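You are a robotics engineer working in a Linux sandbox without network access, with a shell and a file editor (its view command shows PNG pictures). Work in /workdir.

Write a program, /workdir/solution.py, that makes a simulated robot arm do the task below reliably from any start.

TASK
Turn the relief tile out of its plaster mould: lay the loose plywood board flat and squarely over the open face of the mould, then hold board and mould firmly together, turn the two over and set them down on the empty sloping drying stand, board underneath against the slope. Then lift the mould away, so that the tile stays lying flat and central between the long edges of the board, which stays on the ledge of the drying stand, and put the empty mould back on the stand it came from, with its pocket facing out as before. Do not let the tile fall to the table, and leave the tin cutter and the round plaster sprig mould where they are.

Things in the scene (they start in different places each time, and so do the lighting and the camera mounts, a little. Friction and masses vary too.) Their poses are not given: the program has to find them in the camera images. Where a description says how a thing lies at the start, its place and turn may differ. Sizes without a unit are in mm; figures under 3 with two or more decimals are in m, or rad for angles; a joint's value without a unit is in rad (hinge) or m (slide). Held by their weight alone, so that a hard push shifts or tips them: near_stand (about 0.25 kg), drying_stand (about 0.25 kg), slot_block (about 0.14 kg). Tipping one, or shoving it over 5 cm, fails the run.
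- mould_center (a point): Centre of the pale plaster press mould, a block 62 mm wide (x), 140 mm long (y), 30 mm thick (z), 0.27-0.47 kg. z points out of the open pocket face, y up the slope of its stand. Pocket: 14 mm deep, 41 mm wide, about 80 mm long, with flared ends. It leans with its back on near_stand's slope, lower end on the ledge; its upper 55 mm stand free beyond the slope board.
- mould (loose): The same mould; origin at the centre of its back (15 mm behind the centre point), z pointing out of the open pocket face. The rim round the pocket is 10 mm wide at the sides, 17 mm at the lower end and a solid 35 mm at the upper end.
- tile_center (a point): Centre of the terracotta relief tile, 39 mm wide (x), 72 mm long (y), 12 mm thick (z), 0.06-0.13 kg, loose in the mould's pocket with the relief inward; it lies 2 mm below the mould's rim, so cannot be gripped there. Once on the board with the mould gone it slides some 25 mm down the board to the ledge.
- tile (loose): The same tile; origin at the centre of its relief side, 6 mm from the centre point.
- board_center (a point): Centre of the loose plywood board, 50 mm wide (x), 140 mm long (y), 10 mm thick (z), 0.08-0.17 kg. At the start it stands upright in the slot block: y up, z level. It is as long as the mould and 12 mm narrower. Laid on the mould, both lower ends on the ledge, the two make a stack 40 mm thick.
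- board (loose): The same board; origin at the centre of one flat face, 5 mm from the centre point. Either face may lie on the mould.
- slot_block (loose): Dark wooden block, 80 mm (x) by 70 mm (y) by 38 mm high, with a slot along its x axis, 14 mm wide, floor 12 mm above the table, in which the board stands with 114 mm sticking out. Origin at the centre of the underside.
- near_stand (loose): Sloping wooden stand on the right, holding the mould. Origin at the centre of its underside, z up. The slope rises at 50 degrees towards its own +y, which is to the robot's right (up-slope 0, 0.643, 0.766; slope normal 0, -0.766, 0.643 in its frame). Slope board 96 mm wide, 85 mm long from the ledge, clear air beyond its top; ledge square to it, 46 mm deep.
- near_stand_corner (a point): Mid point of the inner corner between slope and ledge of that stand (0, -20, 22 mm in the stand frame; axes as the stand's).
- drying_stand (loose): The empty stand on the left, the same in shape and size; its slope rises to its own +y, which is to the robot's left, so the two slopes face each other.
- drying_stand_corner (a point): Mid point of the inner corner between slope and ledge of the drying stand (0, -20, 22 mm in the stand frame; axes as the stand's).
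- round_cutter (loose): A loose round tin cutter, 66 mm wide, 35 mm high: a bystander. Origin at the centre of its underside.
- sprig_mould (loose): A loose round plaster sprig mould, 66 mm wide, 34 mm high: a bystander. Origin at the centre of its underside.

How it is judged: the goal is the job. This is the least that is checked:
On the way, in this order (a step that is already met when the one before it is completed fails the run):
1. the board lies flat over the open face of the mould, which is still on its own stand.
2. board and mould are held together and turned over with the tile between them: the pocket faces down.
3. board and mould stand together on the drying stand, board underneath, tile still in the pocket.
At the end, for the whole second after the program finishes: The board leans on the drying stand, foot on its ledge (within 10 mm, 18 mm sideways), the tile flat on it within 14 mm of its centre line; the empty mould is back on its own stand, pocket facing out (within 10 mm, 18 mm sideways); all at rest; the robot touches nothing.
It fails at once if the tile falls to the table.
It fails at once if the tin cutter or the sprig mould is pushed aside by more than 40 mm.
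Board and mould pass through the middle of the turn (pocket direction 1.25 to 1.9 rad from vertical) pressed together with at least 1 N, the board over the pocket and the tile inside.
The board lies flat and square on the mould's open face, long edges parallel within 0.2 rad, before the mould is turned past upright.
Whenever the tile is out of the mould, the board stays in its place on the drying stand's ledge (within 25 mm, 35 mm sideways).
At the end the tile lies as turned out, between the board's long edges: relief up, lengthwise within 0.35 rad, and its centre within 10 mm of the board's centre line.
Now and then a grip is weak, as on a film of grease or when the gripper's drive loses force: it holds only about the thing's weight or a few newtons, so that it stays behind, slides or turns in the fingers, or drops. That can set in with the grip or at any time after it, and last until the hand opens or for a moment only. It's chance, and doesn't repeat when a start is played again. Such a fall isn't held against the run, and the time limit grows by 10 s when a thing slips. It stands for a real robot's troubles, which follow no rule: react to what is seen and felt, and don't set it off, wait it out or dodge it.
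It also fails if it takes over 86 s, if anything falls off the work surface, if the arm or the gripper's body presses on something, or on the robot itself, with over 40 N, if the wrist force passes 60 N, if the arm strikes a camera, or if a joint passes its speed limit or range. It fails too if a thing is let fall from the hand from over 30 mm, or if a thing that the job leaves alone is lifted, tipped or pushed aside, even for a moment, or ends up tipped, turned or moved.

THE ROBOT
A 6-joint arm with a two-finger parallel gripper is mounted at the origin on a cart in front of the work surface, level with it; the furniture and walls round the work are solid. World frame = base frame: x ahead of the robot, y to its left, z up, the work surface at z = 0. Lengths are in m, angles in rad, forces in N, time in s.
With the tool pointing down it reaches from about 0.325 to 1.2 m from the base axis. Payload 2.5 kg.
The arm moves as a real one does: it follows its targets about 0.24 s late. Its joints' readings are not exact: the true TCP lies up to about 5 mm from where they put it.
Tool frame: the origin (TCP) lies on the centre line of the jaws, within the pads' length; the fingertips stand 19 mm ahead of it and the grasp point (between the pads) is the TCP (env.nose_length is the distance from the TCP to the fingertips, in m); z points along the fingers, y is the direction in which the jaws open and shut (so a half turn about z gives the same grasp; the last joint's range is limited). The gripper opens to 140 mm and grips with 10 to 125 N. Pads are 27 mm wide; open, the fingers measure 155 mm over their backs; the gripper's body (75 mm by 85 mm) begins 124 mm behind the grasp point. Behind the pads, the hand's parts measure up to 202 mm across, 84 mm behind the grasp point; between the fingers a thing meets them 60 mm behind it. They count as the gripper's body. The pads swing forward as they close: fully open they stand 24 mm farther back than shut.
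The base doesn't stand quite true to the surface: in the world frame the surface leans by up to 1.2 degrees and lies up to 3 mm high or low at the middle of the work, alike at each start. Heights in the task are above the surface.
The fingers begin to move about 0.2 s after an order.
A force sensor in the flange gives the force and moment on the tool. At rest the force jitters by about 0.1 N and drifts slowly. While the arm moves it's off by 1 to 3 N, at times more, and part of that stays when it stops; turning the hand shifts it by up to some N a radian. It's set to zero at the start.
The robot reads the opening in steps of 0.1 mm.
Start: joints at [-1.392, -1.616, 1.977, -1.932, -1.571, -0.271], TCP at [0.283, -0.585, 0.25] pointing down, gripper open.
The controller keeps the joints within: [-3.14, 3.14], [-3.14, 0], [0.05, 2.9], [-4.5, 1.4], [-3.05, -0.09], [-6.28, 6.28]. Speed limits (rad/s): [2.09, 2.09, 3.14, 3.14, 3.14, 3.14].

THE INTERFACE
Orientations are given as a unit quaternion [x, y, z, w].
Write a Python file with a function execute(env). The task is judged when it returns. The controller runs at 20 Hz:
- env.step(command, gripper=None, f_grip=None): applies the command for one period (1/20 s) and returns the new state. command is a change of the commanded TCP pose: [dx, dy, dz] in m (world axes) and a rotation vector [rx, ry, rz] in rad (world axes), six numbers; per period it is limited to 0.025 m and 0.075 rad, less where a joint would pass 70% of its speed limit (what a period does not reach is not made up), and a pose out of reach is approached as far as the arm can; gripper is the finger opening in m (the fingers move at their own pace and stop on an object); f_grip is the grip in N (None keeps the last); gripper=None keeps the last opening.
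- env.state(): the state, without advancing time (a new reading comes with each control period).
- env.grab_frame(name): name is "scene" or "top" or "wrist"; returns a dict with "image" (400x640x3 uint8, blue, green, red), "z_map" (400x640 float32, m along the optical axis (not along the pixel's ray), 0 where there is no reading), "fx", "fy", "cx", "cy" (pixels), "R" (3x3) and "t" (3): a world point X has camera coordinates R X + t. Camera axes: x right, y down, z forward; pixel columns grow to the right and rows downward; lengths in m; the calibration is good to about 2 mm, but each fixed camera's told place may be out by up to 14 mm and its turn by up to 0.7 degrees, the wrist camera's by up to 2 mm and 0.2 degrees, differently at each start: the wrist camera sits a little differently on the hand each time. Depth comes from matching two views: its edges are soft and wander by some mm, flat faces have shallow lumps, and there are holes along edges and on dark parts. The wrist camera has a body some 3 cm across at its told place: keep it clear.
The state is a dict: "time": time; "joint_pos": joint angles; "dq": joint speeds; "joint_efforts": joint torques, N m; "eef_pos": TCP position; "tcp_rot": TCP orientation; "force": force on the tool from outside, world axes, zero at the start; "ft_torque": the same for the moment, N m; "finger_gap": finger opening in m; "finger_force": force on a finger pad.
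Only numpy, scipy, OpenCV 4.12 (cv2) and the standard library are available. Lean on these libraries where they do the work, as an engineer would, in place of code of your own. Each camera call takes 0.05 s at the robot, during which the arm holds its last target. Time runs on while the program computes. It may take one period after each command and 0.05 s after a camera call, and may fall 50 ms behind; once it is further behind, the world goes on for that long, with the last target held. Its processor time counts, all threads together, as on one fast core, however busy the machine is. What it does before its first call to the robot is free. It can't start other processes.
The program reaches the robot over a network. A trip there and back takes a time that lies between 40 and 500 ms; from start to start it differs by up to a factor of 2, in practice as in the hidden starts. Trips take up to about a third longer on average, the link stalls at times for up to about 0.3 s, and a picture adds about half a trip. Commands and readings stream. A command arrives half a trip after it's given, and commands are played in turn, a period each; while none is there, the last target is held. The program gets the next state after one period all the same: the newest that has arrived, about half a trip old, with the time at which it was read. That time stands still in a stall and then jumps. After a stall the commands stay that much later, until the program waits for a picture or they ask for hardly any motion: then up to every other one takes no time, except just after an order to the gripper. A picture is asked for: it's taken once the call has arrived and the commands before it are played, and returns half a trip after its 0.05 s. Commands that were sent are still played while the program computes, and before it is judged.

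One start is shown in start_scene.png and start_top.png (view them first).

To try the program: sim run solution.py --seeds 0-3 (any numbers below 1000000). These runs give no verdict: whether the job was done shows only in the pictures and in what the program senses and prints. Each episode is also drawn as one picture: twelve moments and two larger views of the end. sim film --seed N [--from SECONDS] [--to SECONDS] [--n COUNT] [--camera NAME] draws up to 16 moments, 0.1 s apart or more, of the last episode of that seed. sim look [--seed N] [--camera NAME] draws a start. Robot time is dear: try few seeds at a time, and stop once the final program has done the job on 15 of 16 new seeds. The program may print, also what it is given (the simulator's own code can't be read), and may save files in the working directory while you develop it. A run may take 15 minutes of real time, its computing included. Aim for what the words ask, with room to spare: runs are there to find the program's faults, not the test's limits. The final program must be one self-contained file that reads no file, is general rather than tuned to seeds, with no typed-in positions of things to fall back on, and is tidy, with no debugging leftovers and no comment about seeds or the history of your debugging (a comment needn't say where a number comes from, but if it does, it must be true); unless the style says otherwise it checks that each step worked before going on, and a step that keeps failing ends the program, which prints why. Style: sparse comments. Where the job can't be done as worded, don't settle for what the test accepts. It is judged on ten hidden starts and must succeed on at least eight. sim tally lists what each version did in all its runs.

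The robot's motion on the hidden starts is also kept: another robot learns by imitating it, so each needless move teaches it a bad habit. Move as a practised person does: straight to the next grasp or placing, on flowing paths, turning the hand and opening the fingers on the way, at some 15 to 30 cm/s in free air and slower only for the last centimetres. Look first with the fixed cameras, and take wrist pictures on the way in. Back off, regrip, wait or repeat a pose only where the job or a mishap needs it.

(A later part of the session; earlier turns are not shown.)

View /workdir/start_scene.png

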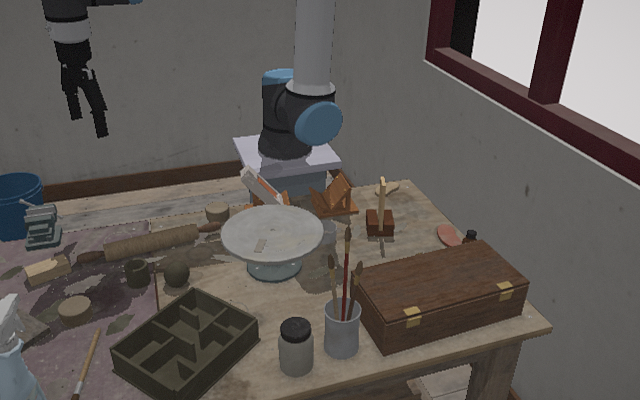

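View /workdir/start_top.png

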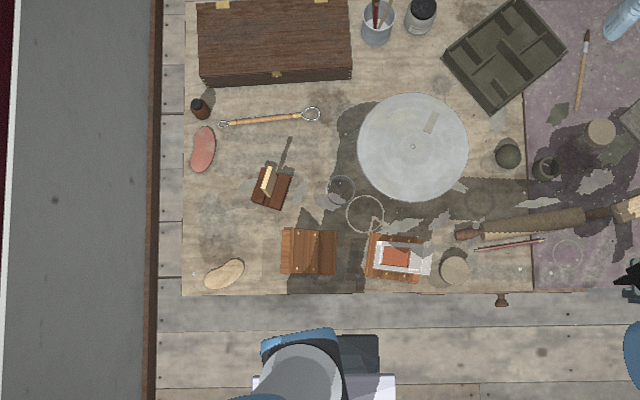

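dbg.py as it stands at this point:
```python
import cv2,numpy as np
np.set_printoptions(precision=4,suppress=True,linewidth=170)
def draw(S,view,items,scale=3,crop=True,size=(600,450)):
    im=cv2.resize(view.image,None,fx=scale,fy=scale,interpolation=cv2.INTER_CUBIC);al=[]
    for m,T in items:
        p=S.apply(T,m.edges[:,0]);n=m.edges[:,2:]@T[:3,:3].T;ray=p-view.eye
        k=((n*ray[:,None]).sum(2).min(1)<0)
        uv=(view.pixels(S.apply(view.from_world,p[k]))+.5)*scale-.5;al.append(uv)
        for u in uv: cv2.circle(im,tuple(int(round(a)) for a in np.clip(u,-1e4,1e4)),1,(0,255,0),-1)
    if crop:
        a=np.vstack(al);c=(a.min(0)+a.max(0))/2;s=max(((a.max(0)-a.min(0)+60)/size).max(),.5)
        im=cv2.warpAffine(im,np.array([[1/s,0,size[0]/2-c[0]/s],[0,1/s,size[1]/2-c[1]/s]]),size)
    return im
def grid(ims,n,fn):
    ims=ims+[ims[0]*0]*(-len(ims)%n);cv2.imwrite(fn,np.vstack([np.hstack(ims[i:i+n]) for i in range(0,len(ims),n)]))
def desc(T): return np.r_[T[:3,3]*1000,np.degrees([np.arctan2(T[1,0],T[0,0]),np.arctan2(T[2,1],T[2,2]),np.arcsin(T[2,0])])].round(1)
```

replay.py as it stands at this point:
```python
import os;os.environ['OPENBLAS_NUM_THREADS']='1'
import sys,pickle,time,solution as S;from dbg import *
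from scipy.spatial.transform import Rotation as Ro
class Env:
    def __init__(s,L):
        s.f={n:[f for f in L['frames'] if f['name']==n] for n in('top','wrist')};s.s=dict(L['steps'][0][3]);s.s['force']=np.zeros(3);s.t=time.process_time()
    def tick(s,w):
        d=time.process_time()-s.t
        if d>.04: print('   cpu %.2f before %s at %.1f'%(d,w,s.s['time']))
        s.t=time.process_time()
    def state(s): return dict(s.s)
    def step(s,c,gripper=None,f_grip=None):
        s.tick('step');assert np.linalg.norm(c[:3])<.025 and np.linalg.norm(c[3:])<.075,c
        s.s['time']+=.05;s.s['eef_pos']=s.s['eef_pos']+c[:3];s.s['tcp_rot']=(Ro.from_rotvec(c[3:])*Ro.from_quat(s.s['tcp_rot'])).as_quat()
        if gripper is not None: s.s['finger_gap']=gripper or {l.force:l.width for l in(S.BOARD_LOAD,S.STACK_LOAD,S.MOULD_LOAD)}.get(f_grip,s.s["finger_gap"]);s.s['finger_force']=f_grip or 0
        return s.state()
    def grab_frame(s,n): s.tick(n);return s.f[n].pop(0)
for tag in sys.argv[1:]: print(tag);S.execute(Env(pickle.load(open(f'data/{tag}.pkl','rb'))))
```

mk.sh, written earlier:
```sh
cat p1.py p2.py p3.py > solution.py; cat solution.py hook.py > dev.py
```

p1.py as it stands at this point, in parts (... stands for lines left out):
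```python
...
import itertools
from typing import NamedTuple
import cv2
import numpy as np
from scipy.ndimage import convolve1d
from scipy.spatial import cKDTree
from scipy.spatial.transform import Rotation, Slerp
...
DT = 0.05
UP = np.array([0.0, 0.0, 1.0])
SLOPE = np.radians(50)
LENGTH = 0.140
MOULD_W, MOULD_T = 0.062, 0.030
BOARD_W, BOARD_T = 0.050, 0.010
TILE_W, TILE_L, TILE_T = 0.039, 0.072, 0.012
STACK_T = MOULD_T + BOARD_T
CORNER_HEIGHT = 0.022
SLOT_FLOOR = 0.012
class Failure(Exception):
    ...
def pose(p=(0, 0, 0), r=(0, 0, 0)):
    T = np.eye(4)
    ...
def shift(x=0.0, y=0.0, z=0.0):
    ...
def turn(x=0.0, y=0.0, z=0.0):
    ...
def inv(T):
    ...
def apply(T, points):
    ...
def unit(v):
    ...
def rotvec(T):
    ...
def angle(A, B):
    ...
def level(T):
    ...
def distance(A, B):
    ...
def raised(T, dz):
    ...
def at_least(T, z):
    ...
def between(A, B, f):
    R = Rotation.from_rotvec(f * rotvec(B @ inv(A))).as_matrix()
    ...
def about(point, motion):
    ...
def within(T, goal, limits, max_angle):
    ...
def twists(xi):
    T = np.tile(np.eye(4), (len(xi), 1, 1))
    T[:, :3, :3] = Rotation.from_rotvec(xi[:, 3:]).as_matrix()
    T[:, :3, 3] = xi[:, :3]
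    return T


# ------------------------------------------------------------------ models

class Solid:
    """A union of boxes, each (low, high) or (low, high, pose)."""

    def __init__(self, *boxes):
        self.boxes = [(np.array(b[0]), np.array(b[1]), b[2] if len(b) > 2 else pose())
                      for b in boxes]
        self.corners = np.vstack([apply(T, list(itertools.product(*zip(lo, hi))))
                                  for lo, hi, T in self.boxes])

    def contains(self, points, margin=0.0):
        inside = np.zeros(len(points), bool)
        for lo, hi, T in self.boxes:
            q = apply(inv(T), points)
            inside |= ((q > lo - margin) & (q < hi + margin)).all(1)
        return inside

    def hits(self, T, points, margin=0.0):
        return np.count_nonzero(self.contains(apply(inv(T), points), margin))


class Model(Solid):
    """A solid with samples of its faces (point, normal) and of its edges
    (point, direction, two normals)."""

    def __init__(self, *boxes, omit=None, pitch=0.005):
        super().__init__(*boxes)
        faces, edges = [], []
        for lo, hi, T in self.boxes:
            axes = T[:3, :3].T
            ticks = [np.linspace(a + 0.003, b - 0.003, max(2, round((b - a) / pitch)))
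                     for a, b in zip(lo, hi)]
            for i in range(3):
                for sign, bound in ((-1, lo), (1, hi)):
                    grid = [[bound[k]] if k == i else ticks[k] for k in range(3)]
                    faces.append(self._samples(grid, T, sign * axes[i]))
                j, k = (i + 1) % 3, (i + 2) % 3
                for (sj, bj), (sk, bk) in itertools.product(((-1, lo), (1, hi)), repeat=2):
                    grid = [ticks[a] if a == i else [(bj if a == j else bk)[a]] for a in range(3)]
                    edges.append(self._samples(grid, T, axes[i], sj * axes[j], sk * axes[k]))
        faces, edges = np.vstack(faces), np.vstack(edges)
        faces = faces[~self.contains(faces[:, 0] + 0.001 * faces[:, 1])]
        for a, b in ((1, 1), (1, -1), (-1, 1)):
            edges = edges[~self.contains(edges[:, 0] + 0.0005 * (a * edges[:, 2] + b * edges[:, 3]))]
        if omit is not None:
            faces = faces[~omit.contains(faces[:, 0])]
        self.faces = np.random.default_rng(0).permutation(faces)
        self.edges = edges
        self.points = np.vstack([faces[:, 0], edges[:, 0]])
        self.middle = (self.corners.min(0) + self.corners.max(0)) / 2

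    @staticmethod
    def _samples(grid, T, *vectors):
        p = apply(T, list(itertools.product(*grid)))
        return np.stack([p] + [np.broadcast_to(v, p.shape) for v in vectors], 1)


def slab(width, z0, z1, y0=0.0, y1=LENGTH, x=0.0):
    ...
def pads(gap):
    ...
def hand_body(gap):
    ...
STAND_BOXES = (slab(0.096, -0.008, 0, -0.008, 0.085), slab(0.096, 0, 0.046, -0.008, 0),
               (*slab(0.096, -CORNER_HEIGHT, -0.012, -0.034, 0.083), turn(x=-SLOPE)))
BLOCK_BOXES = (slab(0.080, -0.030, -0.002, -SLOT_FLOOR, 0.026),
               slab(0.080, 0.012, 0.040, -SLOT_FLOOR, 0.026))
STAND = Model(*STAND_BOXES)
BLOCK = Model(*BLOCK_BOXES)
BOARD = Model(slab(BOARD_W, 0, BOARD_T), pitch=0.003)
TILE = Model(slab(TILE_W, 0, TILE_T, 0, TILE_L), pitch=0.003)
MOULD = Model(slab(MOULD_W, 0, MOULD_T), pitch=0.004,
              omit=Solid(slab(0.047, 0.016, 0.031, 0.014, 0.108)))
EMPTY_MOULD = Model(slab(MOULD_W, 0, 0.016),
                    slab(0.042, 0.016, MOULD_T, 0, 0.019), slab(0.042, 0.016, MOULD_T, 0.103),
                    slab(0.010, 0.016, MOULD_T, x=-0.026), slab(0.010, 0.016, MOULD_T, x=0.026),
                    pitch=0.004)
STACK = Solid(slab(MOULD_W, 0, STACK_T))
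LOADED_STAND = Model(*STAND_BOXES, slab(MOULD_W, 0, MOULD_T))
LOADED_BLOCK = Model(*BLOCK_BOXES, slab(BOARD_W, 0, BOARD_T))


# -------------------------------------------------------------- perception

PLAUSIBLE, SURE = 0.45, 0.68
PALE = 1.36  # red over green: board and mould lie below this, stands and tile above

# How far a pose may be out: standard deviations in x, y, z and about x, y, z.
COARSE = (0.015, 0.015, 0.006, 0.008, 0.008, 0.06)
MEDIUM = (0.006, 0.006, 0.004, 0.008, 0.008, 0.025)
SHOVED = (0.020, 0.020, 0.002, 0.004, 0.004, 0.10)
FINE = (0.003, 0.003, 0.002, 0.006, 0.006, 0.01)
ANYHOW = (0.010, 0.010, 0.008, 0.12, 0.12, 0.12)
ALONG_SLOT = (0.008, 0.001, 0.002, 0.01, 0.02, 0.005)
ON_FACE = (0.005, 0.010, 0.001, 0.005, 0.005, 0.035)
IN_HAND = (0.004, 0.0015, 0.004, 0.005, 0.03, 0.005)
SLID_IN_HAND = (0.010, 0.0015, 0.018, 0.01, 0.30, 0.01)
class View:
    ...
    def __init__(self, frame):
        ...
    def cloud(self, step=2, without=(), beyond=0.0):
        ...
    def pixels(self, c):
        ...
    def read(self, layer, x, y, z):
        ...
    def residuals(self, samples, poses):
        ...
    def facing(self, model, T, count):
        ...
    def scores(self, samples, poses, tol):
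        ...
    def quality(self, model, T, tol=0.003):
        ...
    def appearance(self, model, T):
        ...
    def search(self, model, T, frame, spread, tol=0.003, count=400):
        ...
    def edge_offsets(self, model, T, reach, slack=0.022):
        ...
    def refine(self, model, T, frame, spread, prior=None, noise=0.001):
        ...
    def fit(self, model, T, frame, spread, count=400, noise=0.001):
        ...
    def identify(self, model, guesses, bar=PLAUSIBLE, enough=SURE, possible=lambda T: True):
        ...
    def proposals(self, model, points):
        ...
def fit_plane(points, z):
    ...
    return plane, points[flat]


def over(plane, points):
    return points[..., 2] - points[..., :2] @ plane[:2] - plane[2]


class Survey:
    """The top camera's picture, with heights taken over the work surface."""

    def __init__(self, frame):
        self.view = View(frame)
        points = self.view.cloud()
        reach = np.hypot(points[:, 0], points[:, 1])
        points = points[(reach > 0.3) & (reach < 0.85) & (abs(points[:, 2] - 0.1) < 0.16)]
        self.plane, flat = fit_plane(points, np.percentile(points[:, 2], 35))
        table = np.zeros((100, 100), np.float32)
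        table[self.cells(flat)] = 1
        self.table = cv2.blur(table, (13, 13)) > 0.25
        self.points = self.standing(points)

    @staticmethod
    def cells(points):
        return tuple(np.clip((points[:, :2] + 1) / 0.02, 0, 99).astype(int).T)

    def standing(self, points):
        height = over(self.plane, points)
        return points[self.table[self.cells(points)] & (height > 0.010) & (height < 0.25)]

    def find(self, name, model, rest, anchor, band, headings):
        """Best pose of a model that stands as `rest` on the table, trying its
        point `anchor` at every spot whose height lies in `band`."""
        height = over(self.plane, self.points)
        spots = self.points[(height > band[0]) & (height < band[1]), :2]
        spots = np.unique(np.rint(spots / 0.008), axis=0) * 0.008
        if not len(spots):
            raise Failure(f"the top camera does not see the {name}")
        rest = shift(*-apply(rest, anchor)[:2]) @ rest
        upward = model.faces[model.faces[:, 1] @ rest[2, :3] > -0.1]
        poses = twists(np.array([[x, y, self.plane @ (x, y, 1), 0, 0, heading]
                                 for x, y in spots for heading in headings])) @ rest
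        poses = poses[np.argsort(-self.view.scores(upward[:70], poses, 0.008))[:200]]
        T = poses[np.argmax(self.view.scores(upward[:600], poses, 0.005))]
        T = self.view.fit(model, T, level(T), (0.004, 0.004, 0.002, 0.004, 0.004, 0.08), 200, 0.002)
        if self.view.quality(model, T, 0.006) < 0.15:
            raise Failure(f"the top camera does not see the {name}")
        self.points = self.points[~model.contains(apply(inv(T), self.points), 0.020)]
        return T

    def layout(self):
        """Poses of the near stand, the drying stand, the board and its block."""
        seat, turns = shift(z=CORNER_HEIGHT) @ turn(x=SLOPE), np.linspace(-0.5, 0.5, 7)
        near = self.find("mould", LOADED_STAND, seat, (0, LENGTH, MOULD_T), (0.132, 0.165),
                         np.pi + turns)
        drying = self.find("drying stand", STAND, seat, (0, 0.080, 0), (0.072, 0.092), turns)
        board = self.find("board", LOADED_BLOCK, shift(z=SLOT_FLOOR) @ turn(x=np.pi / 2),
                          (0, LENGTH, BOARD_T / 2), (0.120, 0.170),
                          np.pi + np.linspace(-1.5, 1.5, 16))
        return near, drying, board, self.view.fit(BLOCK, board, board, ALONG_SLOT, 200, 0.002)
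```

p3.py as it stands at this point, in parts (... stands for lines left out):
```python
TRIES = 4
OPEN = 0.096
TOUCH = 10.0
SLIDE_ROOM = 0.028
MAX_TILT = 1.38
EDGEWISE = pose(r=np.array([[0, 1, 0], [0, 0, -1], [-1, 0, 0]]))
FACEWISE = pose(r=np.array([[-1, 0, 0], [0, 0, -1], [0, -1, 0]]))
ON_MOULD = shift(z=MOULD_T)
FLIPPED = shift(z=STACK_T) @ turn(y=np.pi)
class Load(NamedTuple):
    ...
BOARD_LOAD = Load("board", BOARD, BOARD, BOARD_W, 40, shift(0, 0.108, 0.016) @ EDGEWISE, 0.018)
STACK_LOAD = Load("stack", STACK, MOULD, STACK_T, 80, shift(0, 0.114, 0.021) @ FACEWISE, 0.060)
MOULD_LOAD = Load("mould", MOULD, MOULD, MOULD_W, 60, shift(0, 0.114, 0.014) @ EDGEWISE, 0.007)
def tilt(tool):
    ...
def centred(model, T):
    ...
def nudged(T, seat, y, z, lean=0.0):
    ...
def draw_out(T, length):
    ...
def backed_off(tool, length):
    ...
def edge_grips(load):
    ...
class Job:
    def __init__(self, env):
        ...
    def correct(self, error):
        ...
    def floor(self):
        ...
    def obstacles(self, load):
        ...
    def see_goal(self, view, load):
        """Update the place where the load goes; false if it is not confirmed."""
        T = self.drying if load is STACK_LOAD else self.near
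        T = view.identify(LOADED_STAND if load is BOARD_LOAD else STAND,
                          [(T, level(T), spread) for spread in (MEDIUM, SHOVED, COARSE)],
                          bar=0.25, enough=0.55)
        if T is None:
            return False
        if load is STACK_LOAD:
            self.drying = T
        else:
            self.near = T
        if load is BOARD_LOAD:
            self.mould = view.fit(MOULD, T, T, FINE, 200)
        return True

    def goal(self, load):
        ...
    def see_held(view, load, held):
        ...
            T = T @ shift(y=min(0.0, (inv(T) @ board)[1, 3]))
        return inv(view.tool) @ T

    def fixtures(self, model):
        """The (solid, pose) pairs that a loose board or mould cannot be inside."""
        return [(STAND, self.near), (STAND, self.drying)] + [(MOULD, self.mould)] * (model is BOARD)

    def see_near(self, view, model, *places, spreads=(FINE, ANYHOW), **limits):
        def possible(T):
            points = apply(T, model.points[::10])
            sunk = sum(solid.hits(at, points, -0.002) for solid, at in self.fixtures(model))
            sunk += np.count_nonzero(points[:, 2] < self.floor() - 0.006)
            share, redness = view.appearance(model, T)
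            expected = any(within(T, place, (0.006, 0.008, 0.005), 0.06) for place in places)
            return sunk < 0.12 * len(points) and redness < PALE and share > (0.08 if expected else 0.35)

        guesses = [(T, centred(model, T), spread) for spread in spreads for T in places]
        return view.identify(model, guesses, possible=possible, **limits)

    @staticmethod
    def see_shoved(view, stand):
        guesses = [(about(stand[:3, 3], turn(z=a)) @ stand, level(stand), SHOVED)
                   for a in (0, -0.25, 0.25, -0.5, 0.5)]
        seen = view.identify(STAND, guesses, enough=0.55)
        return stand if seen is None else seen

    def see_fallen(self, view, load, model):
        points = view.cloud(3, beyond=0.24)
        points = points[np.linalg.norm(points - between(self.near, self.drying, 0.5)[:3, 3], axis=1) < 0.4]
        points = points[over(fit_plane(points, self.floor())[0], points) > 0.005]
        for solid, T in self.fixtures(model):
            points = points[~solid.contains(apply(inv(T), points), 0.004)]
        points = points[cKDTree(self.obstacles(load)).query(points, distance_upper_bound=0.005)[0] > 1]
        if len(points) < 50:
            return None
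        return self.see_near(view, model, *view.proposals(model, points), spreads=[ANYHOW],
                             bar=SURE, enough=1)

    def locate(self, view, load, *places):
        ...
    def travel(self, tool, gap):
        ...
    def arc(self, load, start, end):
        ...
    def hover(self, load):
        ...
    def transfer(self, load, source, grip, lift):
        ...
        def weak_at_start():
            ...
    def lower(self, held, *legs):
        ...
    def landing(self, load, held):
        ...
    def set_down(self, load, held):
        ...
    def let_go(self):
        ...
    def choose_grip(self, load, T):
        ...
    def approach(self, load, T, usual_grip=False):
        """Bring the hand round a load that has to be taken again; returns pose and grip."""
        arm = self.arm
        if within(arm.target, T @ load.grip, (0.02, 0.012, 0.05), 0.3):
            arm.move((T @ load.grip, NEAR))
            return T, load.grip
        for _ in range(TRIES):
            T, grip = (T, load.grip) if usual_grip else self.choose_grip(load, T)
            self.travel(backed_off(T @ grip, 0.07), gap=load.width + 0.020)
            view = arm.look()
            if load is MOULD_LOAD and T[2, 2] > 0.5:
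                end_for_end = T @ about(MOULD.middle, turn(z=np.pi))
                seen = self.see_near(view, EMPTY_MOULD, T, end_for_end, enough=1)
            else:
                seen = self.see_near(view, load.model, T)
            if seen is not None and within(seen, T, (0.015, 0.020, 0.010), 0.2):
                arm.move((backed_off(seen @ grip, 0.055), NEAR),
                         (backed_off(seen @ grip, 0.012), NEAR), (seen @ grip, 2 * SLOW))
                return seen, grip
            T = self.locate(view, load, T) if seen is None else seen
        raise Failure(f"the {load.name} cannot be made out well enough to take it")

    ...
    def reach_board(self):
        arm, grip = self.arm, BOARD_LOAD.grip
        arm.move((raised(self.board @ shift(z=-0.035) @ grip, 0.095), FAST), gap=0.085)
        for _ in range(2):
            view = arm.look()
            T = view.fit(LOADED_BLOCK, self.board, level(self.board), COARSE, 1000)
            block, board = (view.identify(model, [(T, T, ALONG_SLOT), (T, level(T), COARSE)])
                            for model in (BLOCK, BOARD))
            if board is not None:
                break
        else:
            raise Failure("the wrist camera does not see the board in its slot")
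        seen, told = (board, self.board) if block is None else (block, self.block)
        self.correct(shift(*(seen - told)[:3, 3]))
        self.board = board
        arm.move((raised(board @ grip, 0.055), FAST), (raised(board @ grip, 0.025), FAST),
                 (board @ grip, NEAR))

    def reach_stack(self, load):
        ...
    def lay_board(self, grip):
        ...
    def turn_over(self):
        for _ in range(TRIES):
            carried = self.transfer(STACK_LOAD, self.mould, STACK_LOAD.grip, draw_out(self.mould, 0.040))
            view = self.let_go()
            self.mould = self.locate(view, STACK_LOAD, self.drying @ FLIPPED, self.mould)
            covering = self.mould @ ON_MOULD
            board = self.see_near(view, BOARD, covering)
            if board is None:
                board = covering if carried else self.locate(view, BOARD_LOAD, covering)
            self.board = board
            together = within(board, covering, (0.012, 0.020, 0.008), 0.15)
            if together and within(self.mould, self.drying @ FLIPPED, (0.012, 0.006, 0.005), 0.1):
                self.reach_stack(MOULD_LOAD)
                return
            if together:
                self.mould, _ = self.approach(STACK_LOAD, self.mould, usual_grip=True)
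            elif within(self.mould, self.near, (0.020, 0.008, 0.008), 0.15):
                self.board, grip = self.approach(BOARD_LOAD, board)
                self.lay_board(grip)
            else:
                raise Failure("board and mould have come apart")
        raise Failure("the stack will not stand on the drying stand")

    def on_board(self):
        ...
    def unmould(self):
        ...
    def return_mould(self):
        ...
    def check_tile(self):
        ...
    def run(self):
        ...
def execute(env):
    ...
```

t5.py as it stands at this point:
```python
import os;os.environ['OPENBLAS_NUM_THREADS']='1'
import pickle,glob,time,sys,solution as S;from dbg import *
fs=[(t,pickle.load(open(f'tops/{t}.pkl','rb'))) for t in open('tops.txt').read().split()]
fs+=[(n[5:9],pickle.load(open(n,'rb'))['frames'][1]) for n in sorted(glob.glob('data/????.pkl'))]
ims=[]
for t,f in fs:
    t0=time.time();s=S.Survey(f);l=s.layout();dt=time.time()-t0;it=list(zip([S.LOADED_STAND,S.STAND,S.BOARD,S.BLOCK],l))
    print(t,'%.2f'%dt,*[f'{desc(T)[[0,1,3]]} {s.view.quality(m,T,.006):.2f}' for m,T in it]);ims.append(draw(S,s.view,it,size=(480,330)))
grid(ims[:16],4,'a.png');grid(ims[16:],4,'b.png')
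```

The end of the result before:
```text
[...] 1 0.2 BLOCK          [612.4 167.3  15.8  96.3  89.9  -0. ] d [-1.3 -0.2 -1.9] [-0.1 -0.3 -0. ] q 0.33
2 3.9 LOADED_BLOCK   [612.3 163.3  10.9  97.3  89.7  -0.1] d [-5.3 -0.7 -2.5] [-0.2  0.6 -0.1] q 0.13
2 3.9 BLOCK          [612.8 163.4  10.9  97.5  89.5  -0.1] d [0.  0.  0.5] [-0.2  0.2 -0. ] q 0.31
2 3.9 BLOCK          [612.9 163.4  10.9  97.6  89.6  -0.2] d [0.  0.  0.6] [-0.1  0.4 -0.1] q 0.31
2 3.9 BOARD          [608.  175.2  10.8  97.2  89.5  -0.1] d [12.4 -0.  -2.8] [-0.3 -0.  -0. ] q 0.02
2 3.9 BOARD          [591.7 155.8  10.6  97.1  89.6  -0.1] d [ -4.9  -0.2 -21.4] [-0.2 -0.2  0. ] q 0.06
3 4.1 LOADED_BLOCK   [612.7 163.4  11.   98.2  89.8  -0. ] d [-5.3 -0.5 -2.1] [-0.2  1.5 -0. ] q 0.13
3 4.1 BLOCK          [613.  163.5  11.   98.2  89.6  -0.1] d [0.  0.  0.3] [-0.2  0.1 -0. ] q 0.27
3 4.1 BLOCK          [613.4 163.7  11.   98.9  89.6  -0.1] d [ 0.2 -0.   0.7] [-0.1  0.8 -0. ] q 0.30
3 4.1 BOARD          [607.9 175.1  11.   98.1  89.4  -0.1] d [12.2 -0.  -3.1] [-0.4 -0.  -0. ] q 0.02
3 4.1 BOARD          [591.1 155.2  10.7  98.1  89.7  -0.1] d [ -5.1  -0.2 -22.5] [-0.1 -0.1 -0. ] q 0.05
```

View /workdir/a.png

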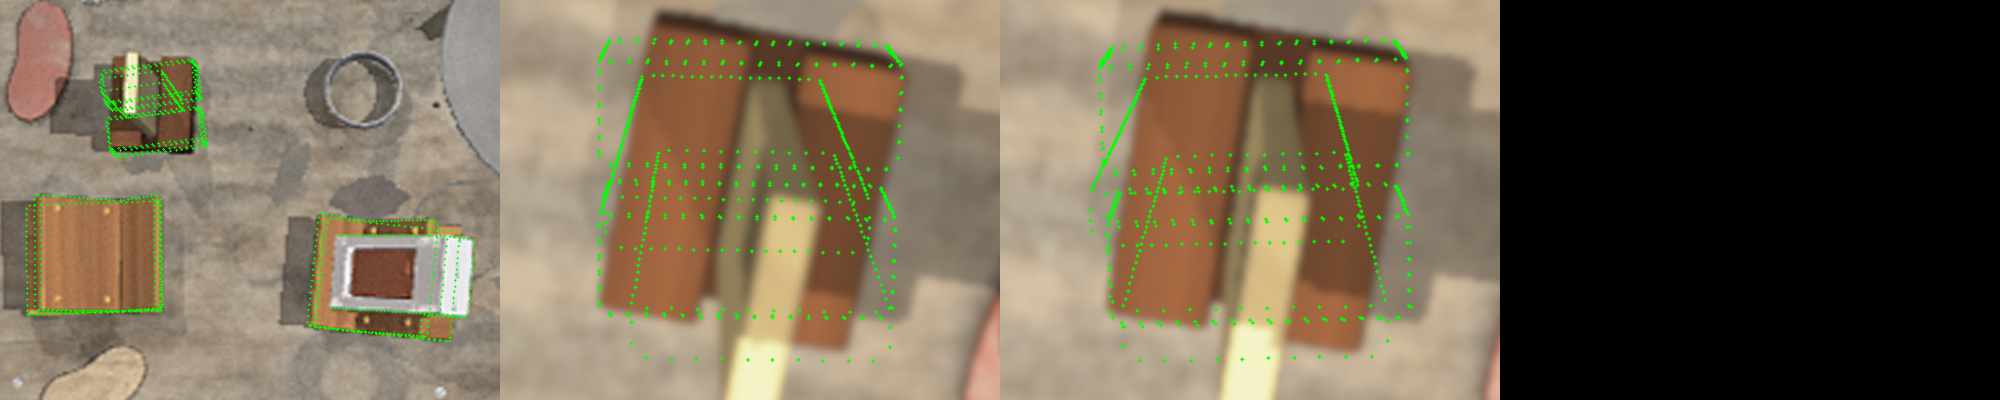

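```bash
cd /workdir; python3 - <<'E'
def rep(s,a,b):
    assert a in s,a
    return s.replace(a,b)
s=open('p1.py').read()
s=rep(s,"class Survey:",'''def upright_board(points, T, floor):
    """The standing board's pose from the points of its top end, near pose T."""
    top = points[(points[:, 2] > floor + 0.115) & (points[:, 2] < floor + 0.170)
                 & (np.linalg.norm(points[:, :2] - T[:2, 3], axis=1) < 0.065)]
    top = top[top[:, 2] > np.percentile(top[:, 2], 90) - 0.015] if len(top) else top
    if len(top) < 8:
        return T
    along = np.linalg.eigh(np.cov(top[:, :2].T))[1][:, 1]
    heading = np.arctan(along[1] / along[0]) + np.pi
    return pose((*top[:, :2].mean(0), T[2, 3]), (0, 0, heading)) @ turn(x=np.pi / 2) \\
        @ shift(z=-BOARD_T / 2)


class Survey:''')
a=s.index("        board = self.find(\"board\"")
s=s[:a]+'''        slot = shift(z=SLOT_FLOOR) @ turn(x=np.pi / 2)
        top = (0, LENGTH, BOARD_T / 2), (0.120, 0.170)
        points = self.points
        rough = self.find("board", LOADED_BLOCK, slot, *top, np.pi + np.linspace(-1.4, 1.4, 8))
        self.points = points[np.linalg.norm(points[:, :2] - rough[:2, 3], axis=1) < 0.065]
        heading = rotvec(level(upright_board(self.view.cloud(1), rough, rough[2, 3] - SLOT_FLOOR)))[2]
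        board = self.find("board", LOADED_BLOCK, slot, *top, heading + np.linspace(-0.2, 0.2, 5))
        return near, drying, board, self.view.fit(BLOCK, board, board, ALONG_SLOT, 200, 0.002)
'''
s=rep(s,"def find(self, name, model, rest, anchor, band, headings):","def find(self, name, model, rest, anchor, band, headings, bar=0.15):")
s=rep(s,"0.006) < 0.15:","0.006) < bar:").replace("np.linspace(-1.4, 1.4, 8))","np.linspace(-1.4, 1.4, 8), bar=0)")
s=rep(s,"PLAUSIBLE, SURE = 0.45, 0.68","PLAUSIBLE, LIKELY, SURE = 0.45, 0.55, 0.68")
open('p1.py','w').write(s)

s=open('p3.py').read()
s=rep(s,"    def see_near(self, view, model, *places, spreads=(FINE, ANYHOW), **limits):","    def see_loose(self, view, model, places, spread, **limits):")
s=rep(s,"for spread in spreads for T in places]","for T in places]")
s=rep(s,'''    @staticmethod
    def see_shoved''','''    def see_near(self, view, model, *places):
        T = self.see_loose(view, model, places, FINE, bar=LIKELY, enough=LIKELY)
        return self.see_loose(view, model, places, ANYHOW) if T is None else T

    @staticmethod
    def see_shoved''')
s=rep(s,'''self.see_near(view, model, *view.proposals(model, points), spreads=[ANYHOW],
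                             bar=SURE, enough=1)''',"self.see_loose(view, model, view.proposals(model, points), ANYHOW, bar=SURE, enough=1)")
s=rep(s,"self.see_near(view, EMPTY_MOULD, T, end_for_end, enough=1)","self.see_loose(view, EMPTY_MOULD, (T, end_for_end), ANYHOW, enough=1)")
s=s.replace("enough=0.55","enough=LIKELY")
a=s.index("        arm.move((raised(self.board @ shift(z=-0.035)");b=s.index("        self.board = board\n        arm.move((raised(board")
s=s[:a]+'''        guess = self.board
        for _ in range(TRIES):
            arm.move((raised(guess @ shift(z=-0.035) @ grip, 0.095), FAST), gap=0.085)
            view = arm.look()
            aimed, guess = guess, upright_board(view.cloud(), guess, self.floor())
            board = view.identify(BOARD, [(guess, level(guess), spread) for spread in (MEDIUM, COARSE)])
            if board is not None and angle(board, aimed) < 0.6:
                break
        else:
            raise Failure("the wrist camera does not see the board in its slot")
        block = view.identify(BLOCK, [(board, board, ALONG_SLOT)])
        seen, told = (board, self.board) if block is None else (block, self.block)
        self.correct(shift(*(seen - told)[:3, 3]))
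'''+s[b:]
open('p3.py','w').write(s)
E
sh mk.sh; sed -i 's/grid(ims\[:16\].*/grid(ims[:20],5,"a.png");grid(ims[20:],5,"b.png")/; s/size=(480,330)/size=(390,300)/' t5.py; python3 t5.py | awk '{print $1,$2,$(NF-1),$NF}' | tr '\n' ';'
cat > t9.py <<'E'
import os;os.environ['OPENBLAS_NUM_THREADS']='1'
import pickle,glob,solution as S;from dbg import *
from replay import Env
for n in sorted(glob.glob('data/????.pkl')):
  L=pickle.load(open(n,'rb'));e=Env(L);e.tick=lambda w:0;j=S.Job(e);t=j.board;ref=[T for i,m,_,T in L['fits'] if m=='BOARD' and i==2]
  try: j.reach_board()
  except Exception as x: print(n,x);continue
  D=S.inv(ref[-1])@j.board
  print(n,'top ang %.1f'%np.degrees(S.angle(t,j.board)),'vs ref',(S.apply(D,(0,.12,0))*1e3-(0,120,0)).round(1),np.degrees(S.rotvec(D)).round(1),'q %.2f'%S.View(L['frames'][2]).quality(S.BOARD,j.board),'err',(j.top_error[:3,3]*1e3).round(0))
E
echo; python3 t9.py
```

View /workdir/b.png

View /workdir/a.png

```text
6315 0.36 -147.2] 0.69;5ac9 0.31 ] 0.53;939c 0.31 -148.6] 0.68;3b39 0.31 -161.6] 0.67;454b 0.30 161.9] 0.58;97c2 0.28 -179.6] 0.65;cabe 0.30 -176.2] 0.64;7007 0.30 160.9] 0.71;3ccb 0.30 167.2] 0.72;33e3 0.29 143.8] 0.70;975e 0.29 160.3] 0.71;057f 0.29 -174.5] 0.56;ece9 0.28 -170.7] 0.60;8c79 0.28 175.3] 0.56;5c27 0.28 146.4] 0.72;3f0c 0.29 -170.8] 0.63;0372 0.30 ] 0.67;0dfa 0.29 -146.5] 0.66;289e 0.28 -139.7] 0.64;2bed 0.28 170.7] 0.55;2c1e 0.28 163.7] 0.55;2f5b 0.29 -179.8] 0.67;3aca 0.29 -149.1] 0.65;3b03 0.29 -153.8] 0.61;48be 0.29 166.2] 0.60;56ef 0.29 173.7] 0.70;645b 0.29 -172.5] 0.66;6aaf 0.29 ] 0.63;6db9 0.29 -149.5] 0.67;7128 0.30 178.3] 0.62;7365 0.29 ] 0.68;77ef 0.29 -161.4] 0.63;863c 0.27 174.7] 0.59;8f3f 0.29 -162.8] 0.64;9a81 0.29 ] 0.63;9bcd 0.29 -167.3] 0.65;a027 0.30 175.2] 0.66;a73b 0.30 ] 0.65;bb1e 0.28 146.2] 0.64;ce04 0.29 157.8] 0.62;da81 0.29 -147.4] 0.70;f1c2 0.29 -178.6] 0.67;
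data/0372.pkl top ang 1.4 vs ref [-0.1  0.1 -0. ] [-0.   1.  -0.1] q 0.89 err [17. -0. -1.]
data/0dfa.pkl top ang 1.0 vs ref [ 0.1  0.1 -0.1] [-0.2 -0.9 -0. ] q 0.89 err [10.  4. 16.]
data/289e.pkl top ang 0.4 vs ref [ 0.4 -0.1 -0. ] [-0.1 -0.4 -0.4] q 0.93 err [ 1.  9. -6.]
data/2bed.pkl top ang 1.3 vs ref [-0.2  0.1 -0. ] [ 0.  -0.6  0.3] q 0.94 err [  3. -15.  -9.]
data/2c1e.pkl top ang 3.2 vs ref [-0.  -0.1  0.1] [ 0.2 -0.3  0.1] q 0.92 err [ 13. -12.  -4.]
data/2f5b.pkl top ang 2.8 vs ref [ 1.2  0.3 23.8] [ 0.6 80.1 -0.2] q 0.77 err [-1. -3. -5.]
data/3aca.pkl top ang 0.8 vs ref [-0.4 -0.1 -0. ] [-0.1  0.2  0.7] q 0.93 err [ 1. -8. -3.]
data/3b03.pkl top ang 0.3 vs ref [ 0.1 -0.1 -0.1] [-0.1 -0.7 -0.1] q 0.92 err [-1.  1.  2.]
data/48be.pkl top ang 0.7 vs ref [-0.2  0.  -0. ] [-0.  -0.1  0.2] q 0.89 err [-15.  -8.   0.]
data/56ef.pkl top ang 2.8 vs ref [-0.3 -0.2  0. ] [ 0.  -0.6  0.4] q 0.91 err [-1. -2. -4.]
data/645b.pkl top ang 0.5 vs ref [ 0.5 -0.1  0.1] [ 0.1 -0.5 -0.6] q 0.95 err [ -2. -13.  -1.]
data/6aaf.pkl top ang 0.7 vs ref [ 0.1 -0.2  0.1] [ 0.1 -0.6 -0.1] q 0.93 err [ 4. -7. -1.]
data/6db9.pkl top ang 0.2 vs ref [-0.  -0.1 -0. ] [-0.1  0.1  0.1] q 0.83 err [-18.  -9. -10.]
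data/7128.pkl top ang 1.3 vs ref [ 0.9 -0.1  0.1] [-0.  -1.3 -0.9] q 0.92 err [ 4. 12. -0.]
data/7365.pkl top ang 0.5 vs ref [ 0.7 -0.5  0.2] [ 0.2 -1.1 -0.6] q 0.90 err [  3.  -4. -12.]
data/77ef.pkl top ang 0.6 vs ref [-0.1 -0.   0. ] [ 0.   1.  -0.1] q 0.90 err [ 7. 10. -7.]
data/863c.pkl top ang 1.4 vs ref [-0.1 -0.1  0.1] [ 0.1 -0.7  0.2] q 0.91 err [-10.  -5. -12.]
data/8f3f.pkl top ang 0.4 vs ref [ 0.8  0.3 -0.1] [-0.2  0.5 -1.1] q 0.94 err [ 6. -7. 11.]
data/9a81.pkl top ang 0.7 vs ref [-0.1 -0.   0. ] [0.1 0.1 0.1] q 0.91 err [ 11. -21.  -1.]
data/9bcd.pkl top ang 0.6 vs ref [0.3 0.  0. ] [-0.1 -0.9 -0.3] q 0.88 err [ 1.  3. -4.]
data/a027.pkl top ang 1.3 vs ref [ 0.1 -0.  -0. ] [-0.1  0.5 -0.2] q 0.85 err [ -1. -27. -11.]
data/a73b.pkl top ang 2.7 vs ref [0.2 0.  0. ] [ 0.1 -1.4 -0.2] q 0.92 err [ 4.  2. -8.]
data/bb1e.pkl top ang 0.7 vs ref [-0.1 -0.   0.1] [0.2 0.2 0. ] q 0.83 err [-6.  0. -5.]
data/ce04.pkl top ang 1.2 vs ref [ 0.2 -0.4  0.1] [ 0.2 -1.3 -0.1] q 0.89 err [-2. -4. 13.]
data/da81.pkl top ang 0.9 vs ref [-0.3 -0.  -0.1] [-0.2 -0.3  0.4] q 0.92 err [-14. -13.  -9.]
data/f1c2.pkl top ang 1.3 vs ref [-0.  -0.1  0. ] [ 0.  -0.8  0.1] q 0.94 err [ -7.  -6. -12.]
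```

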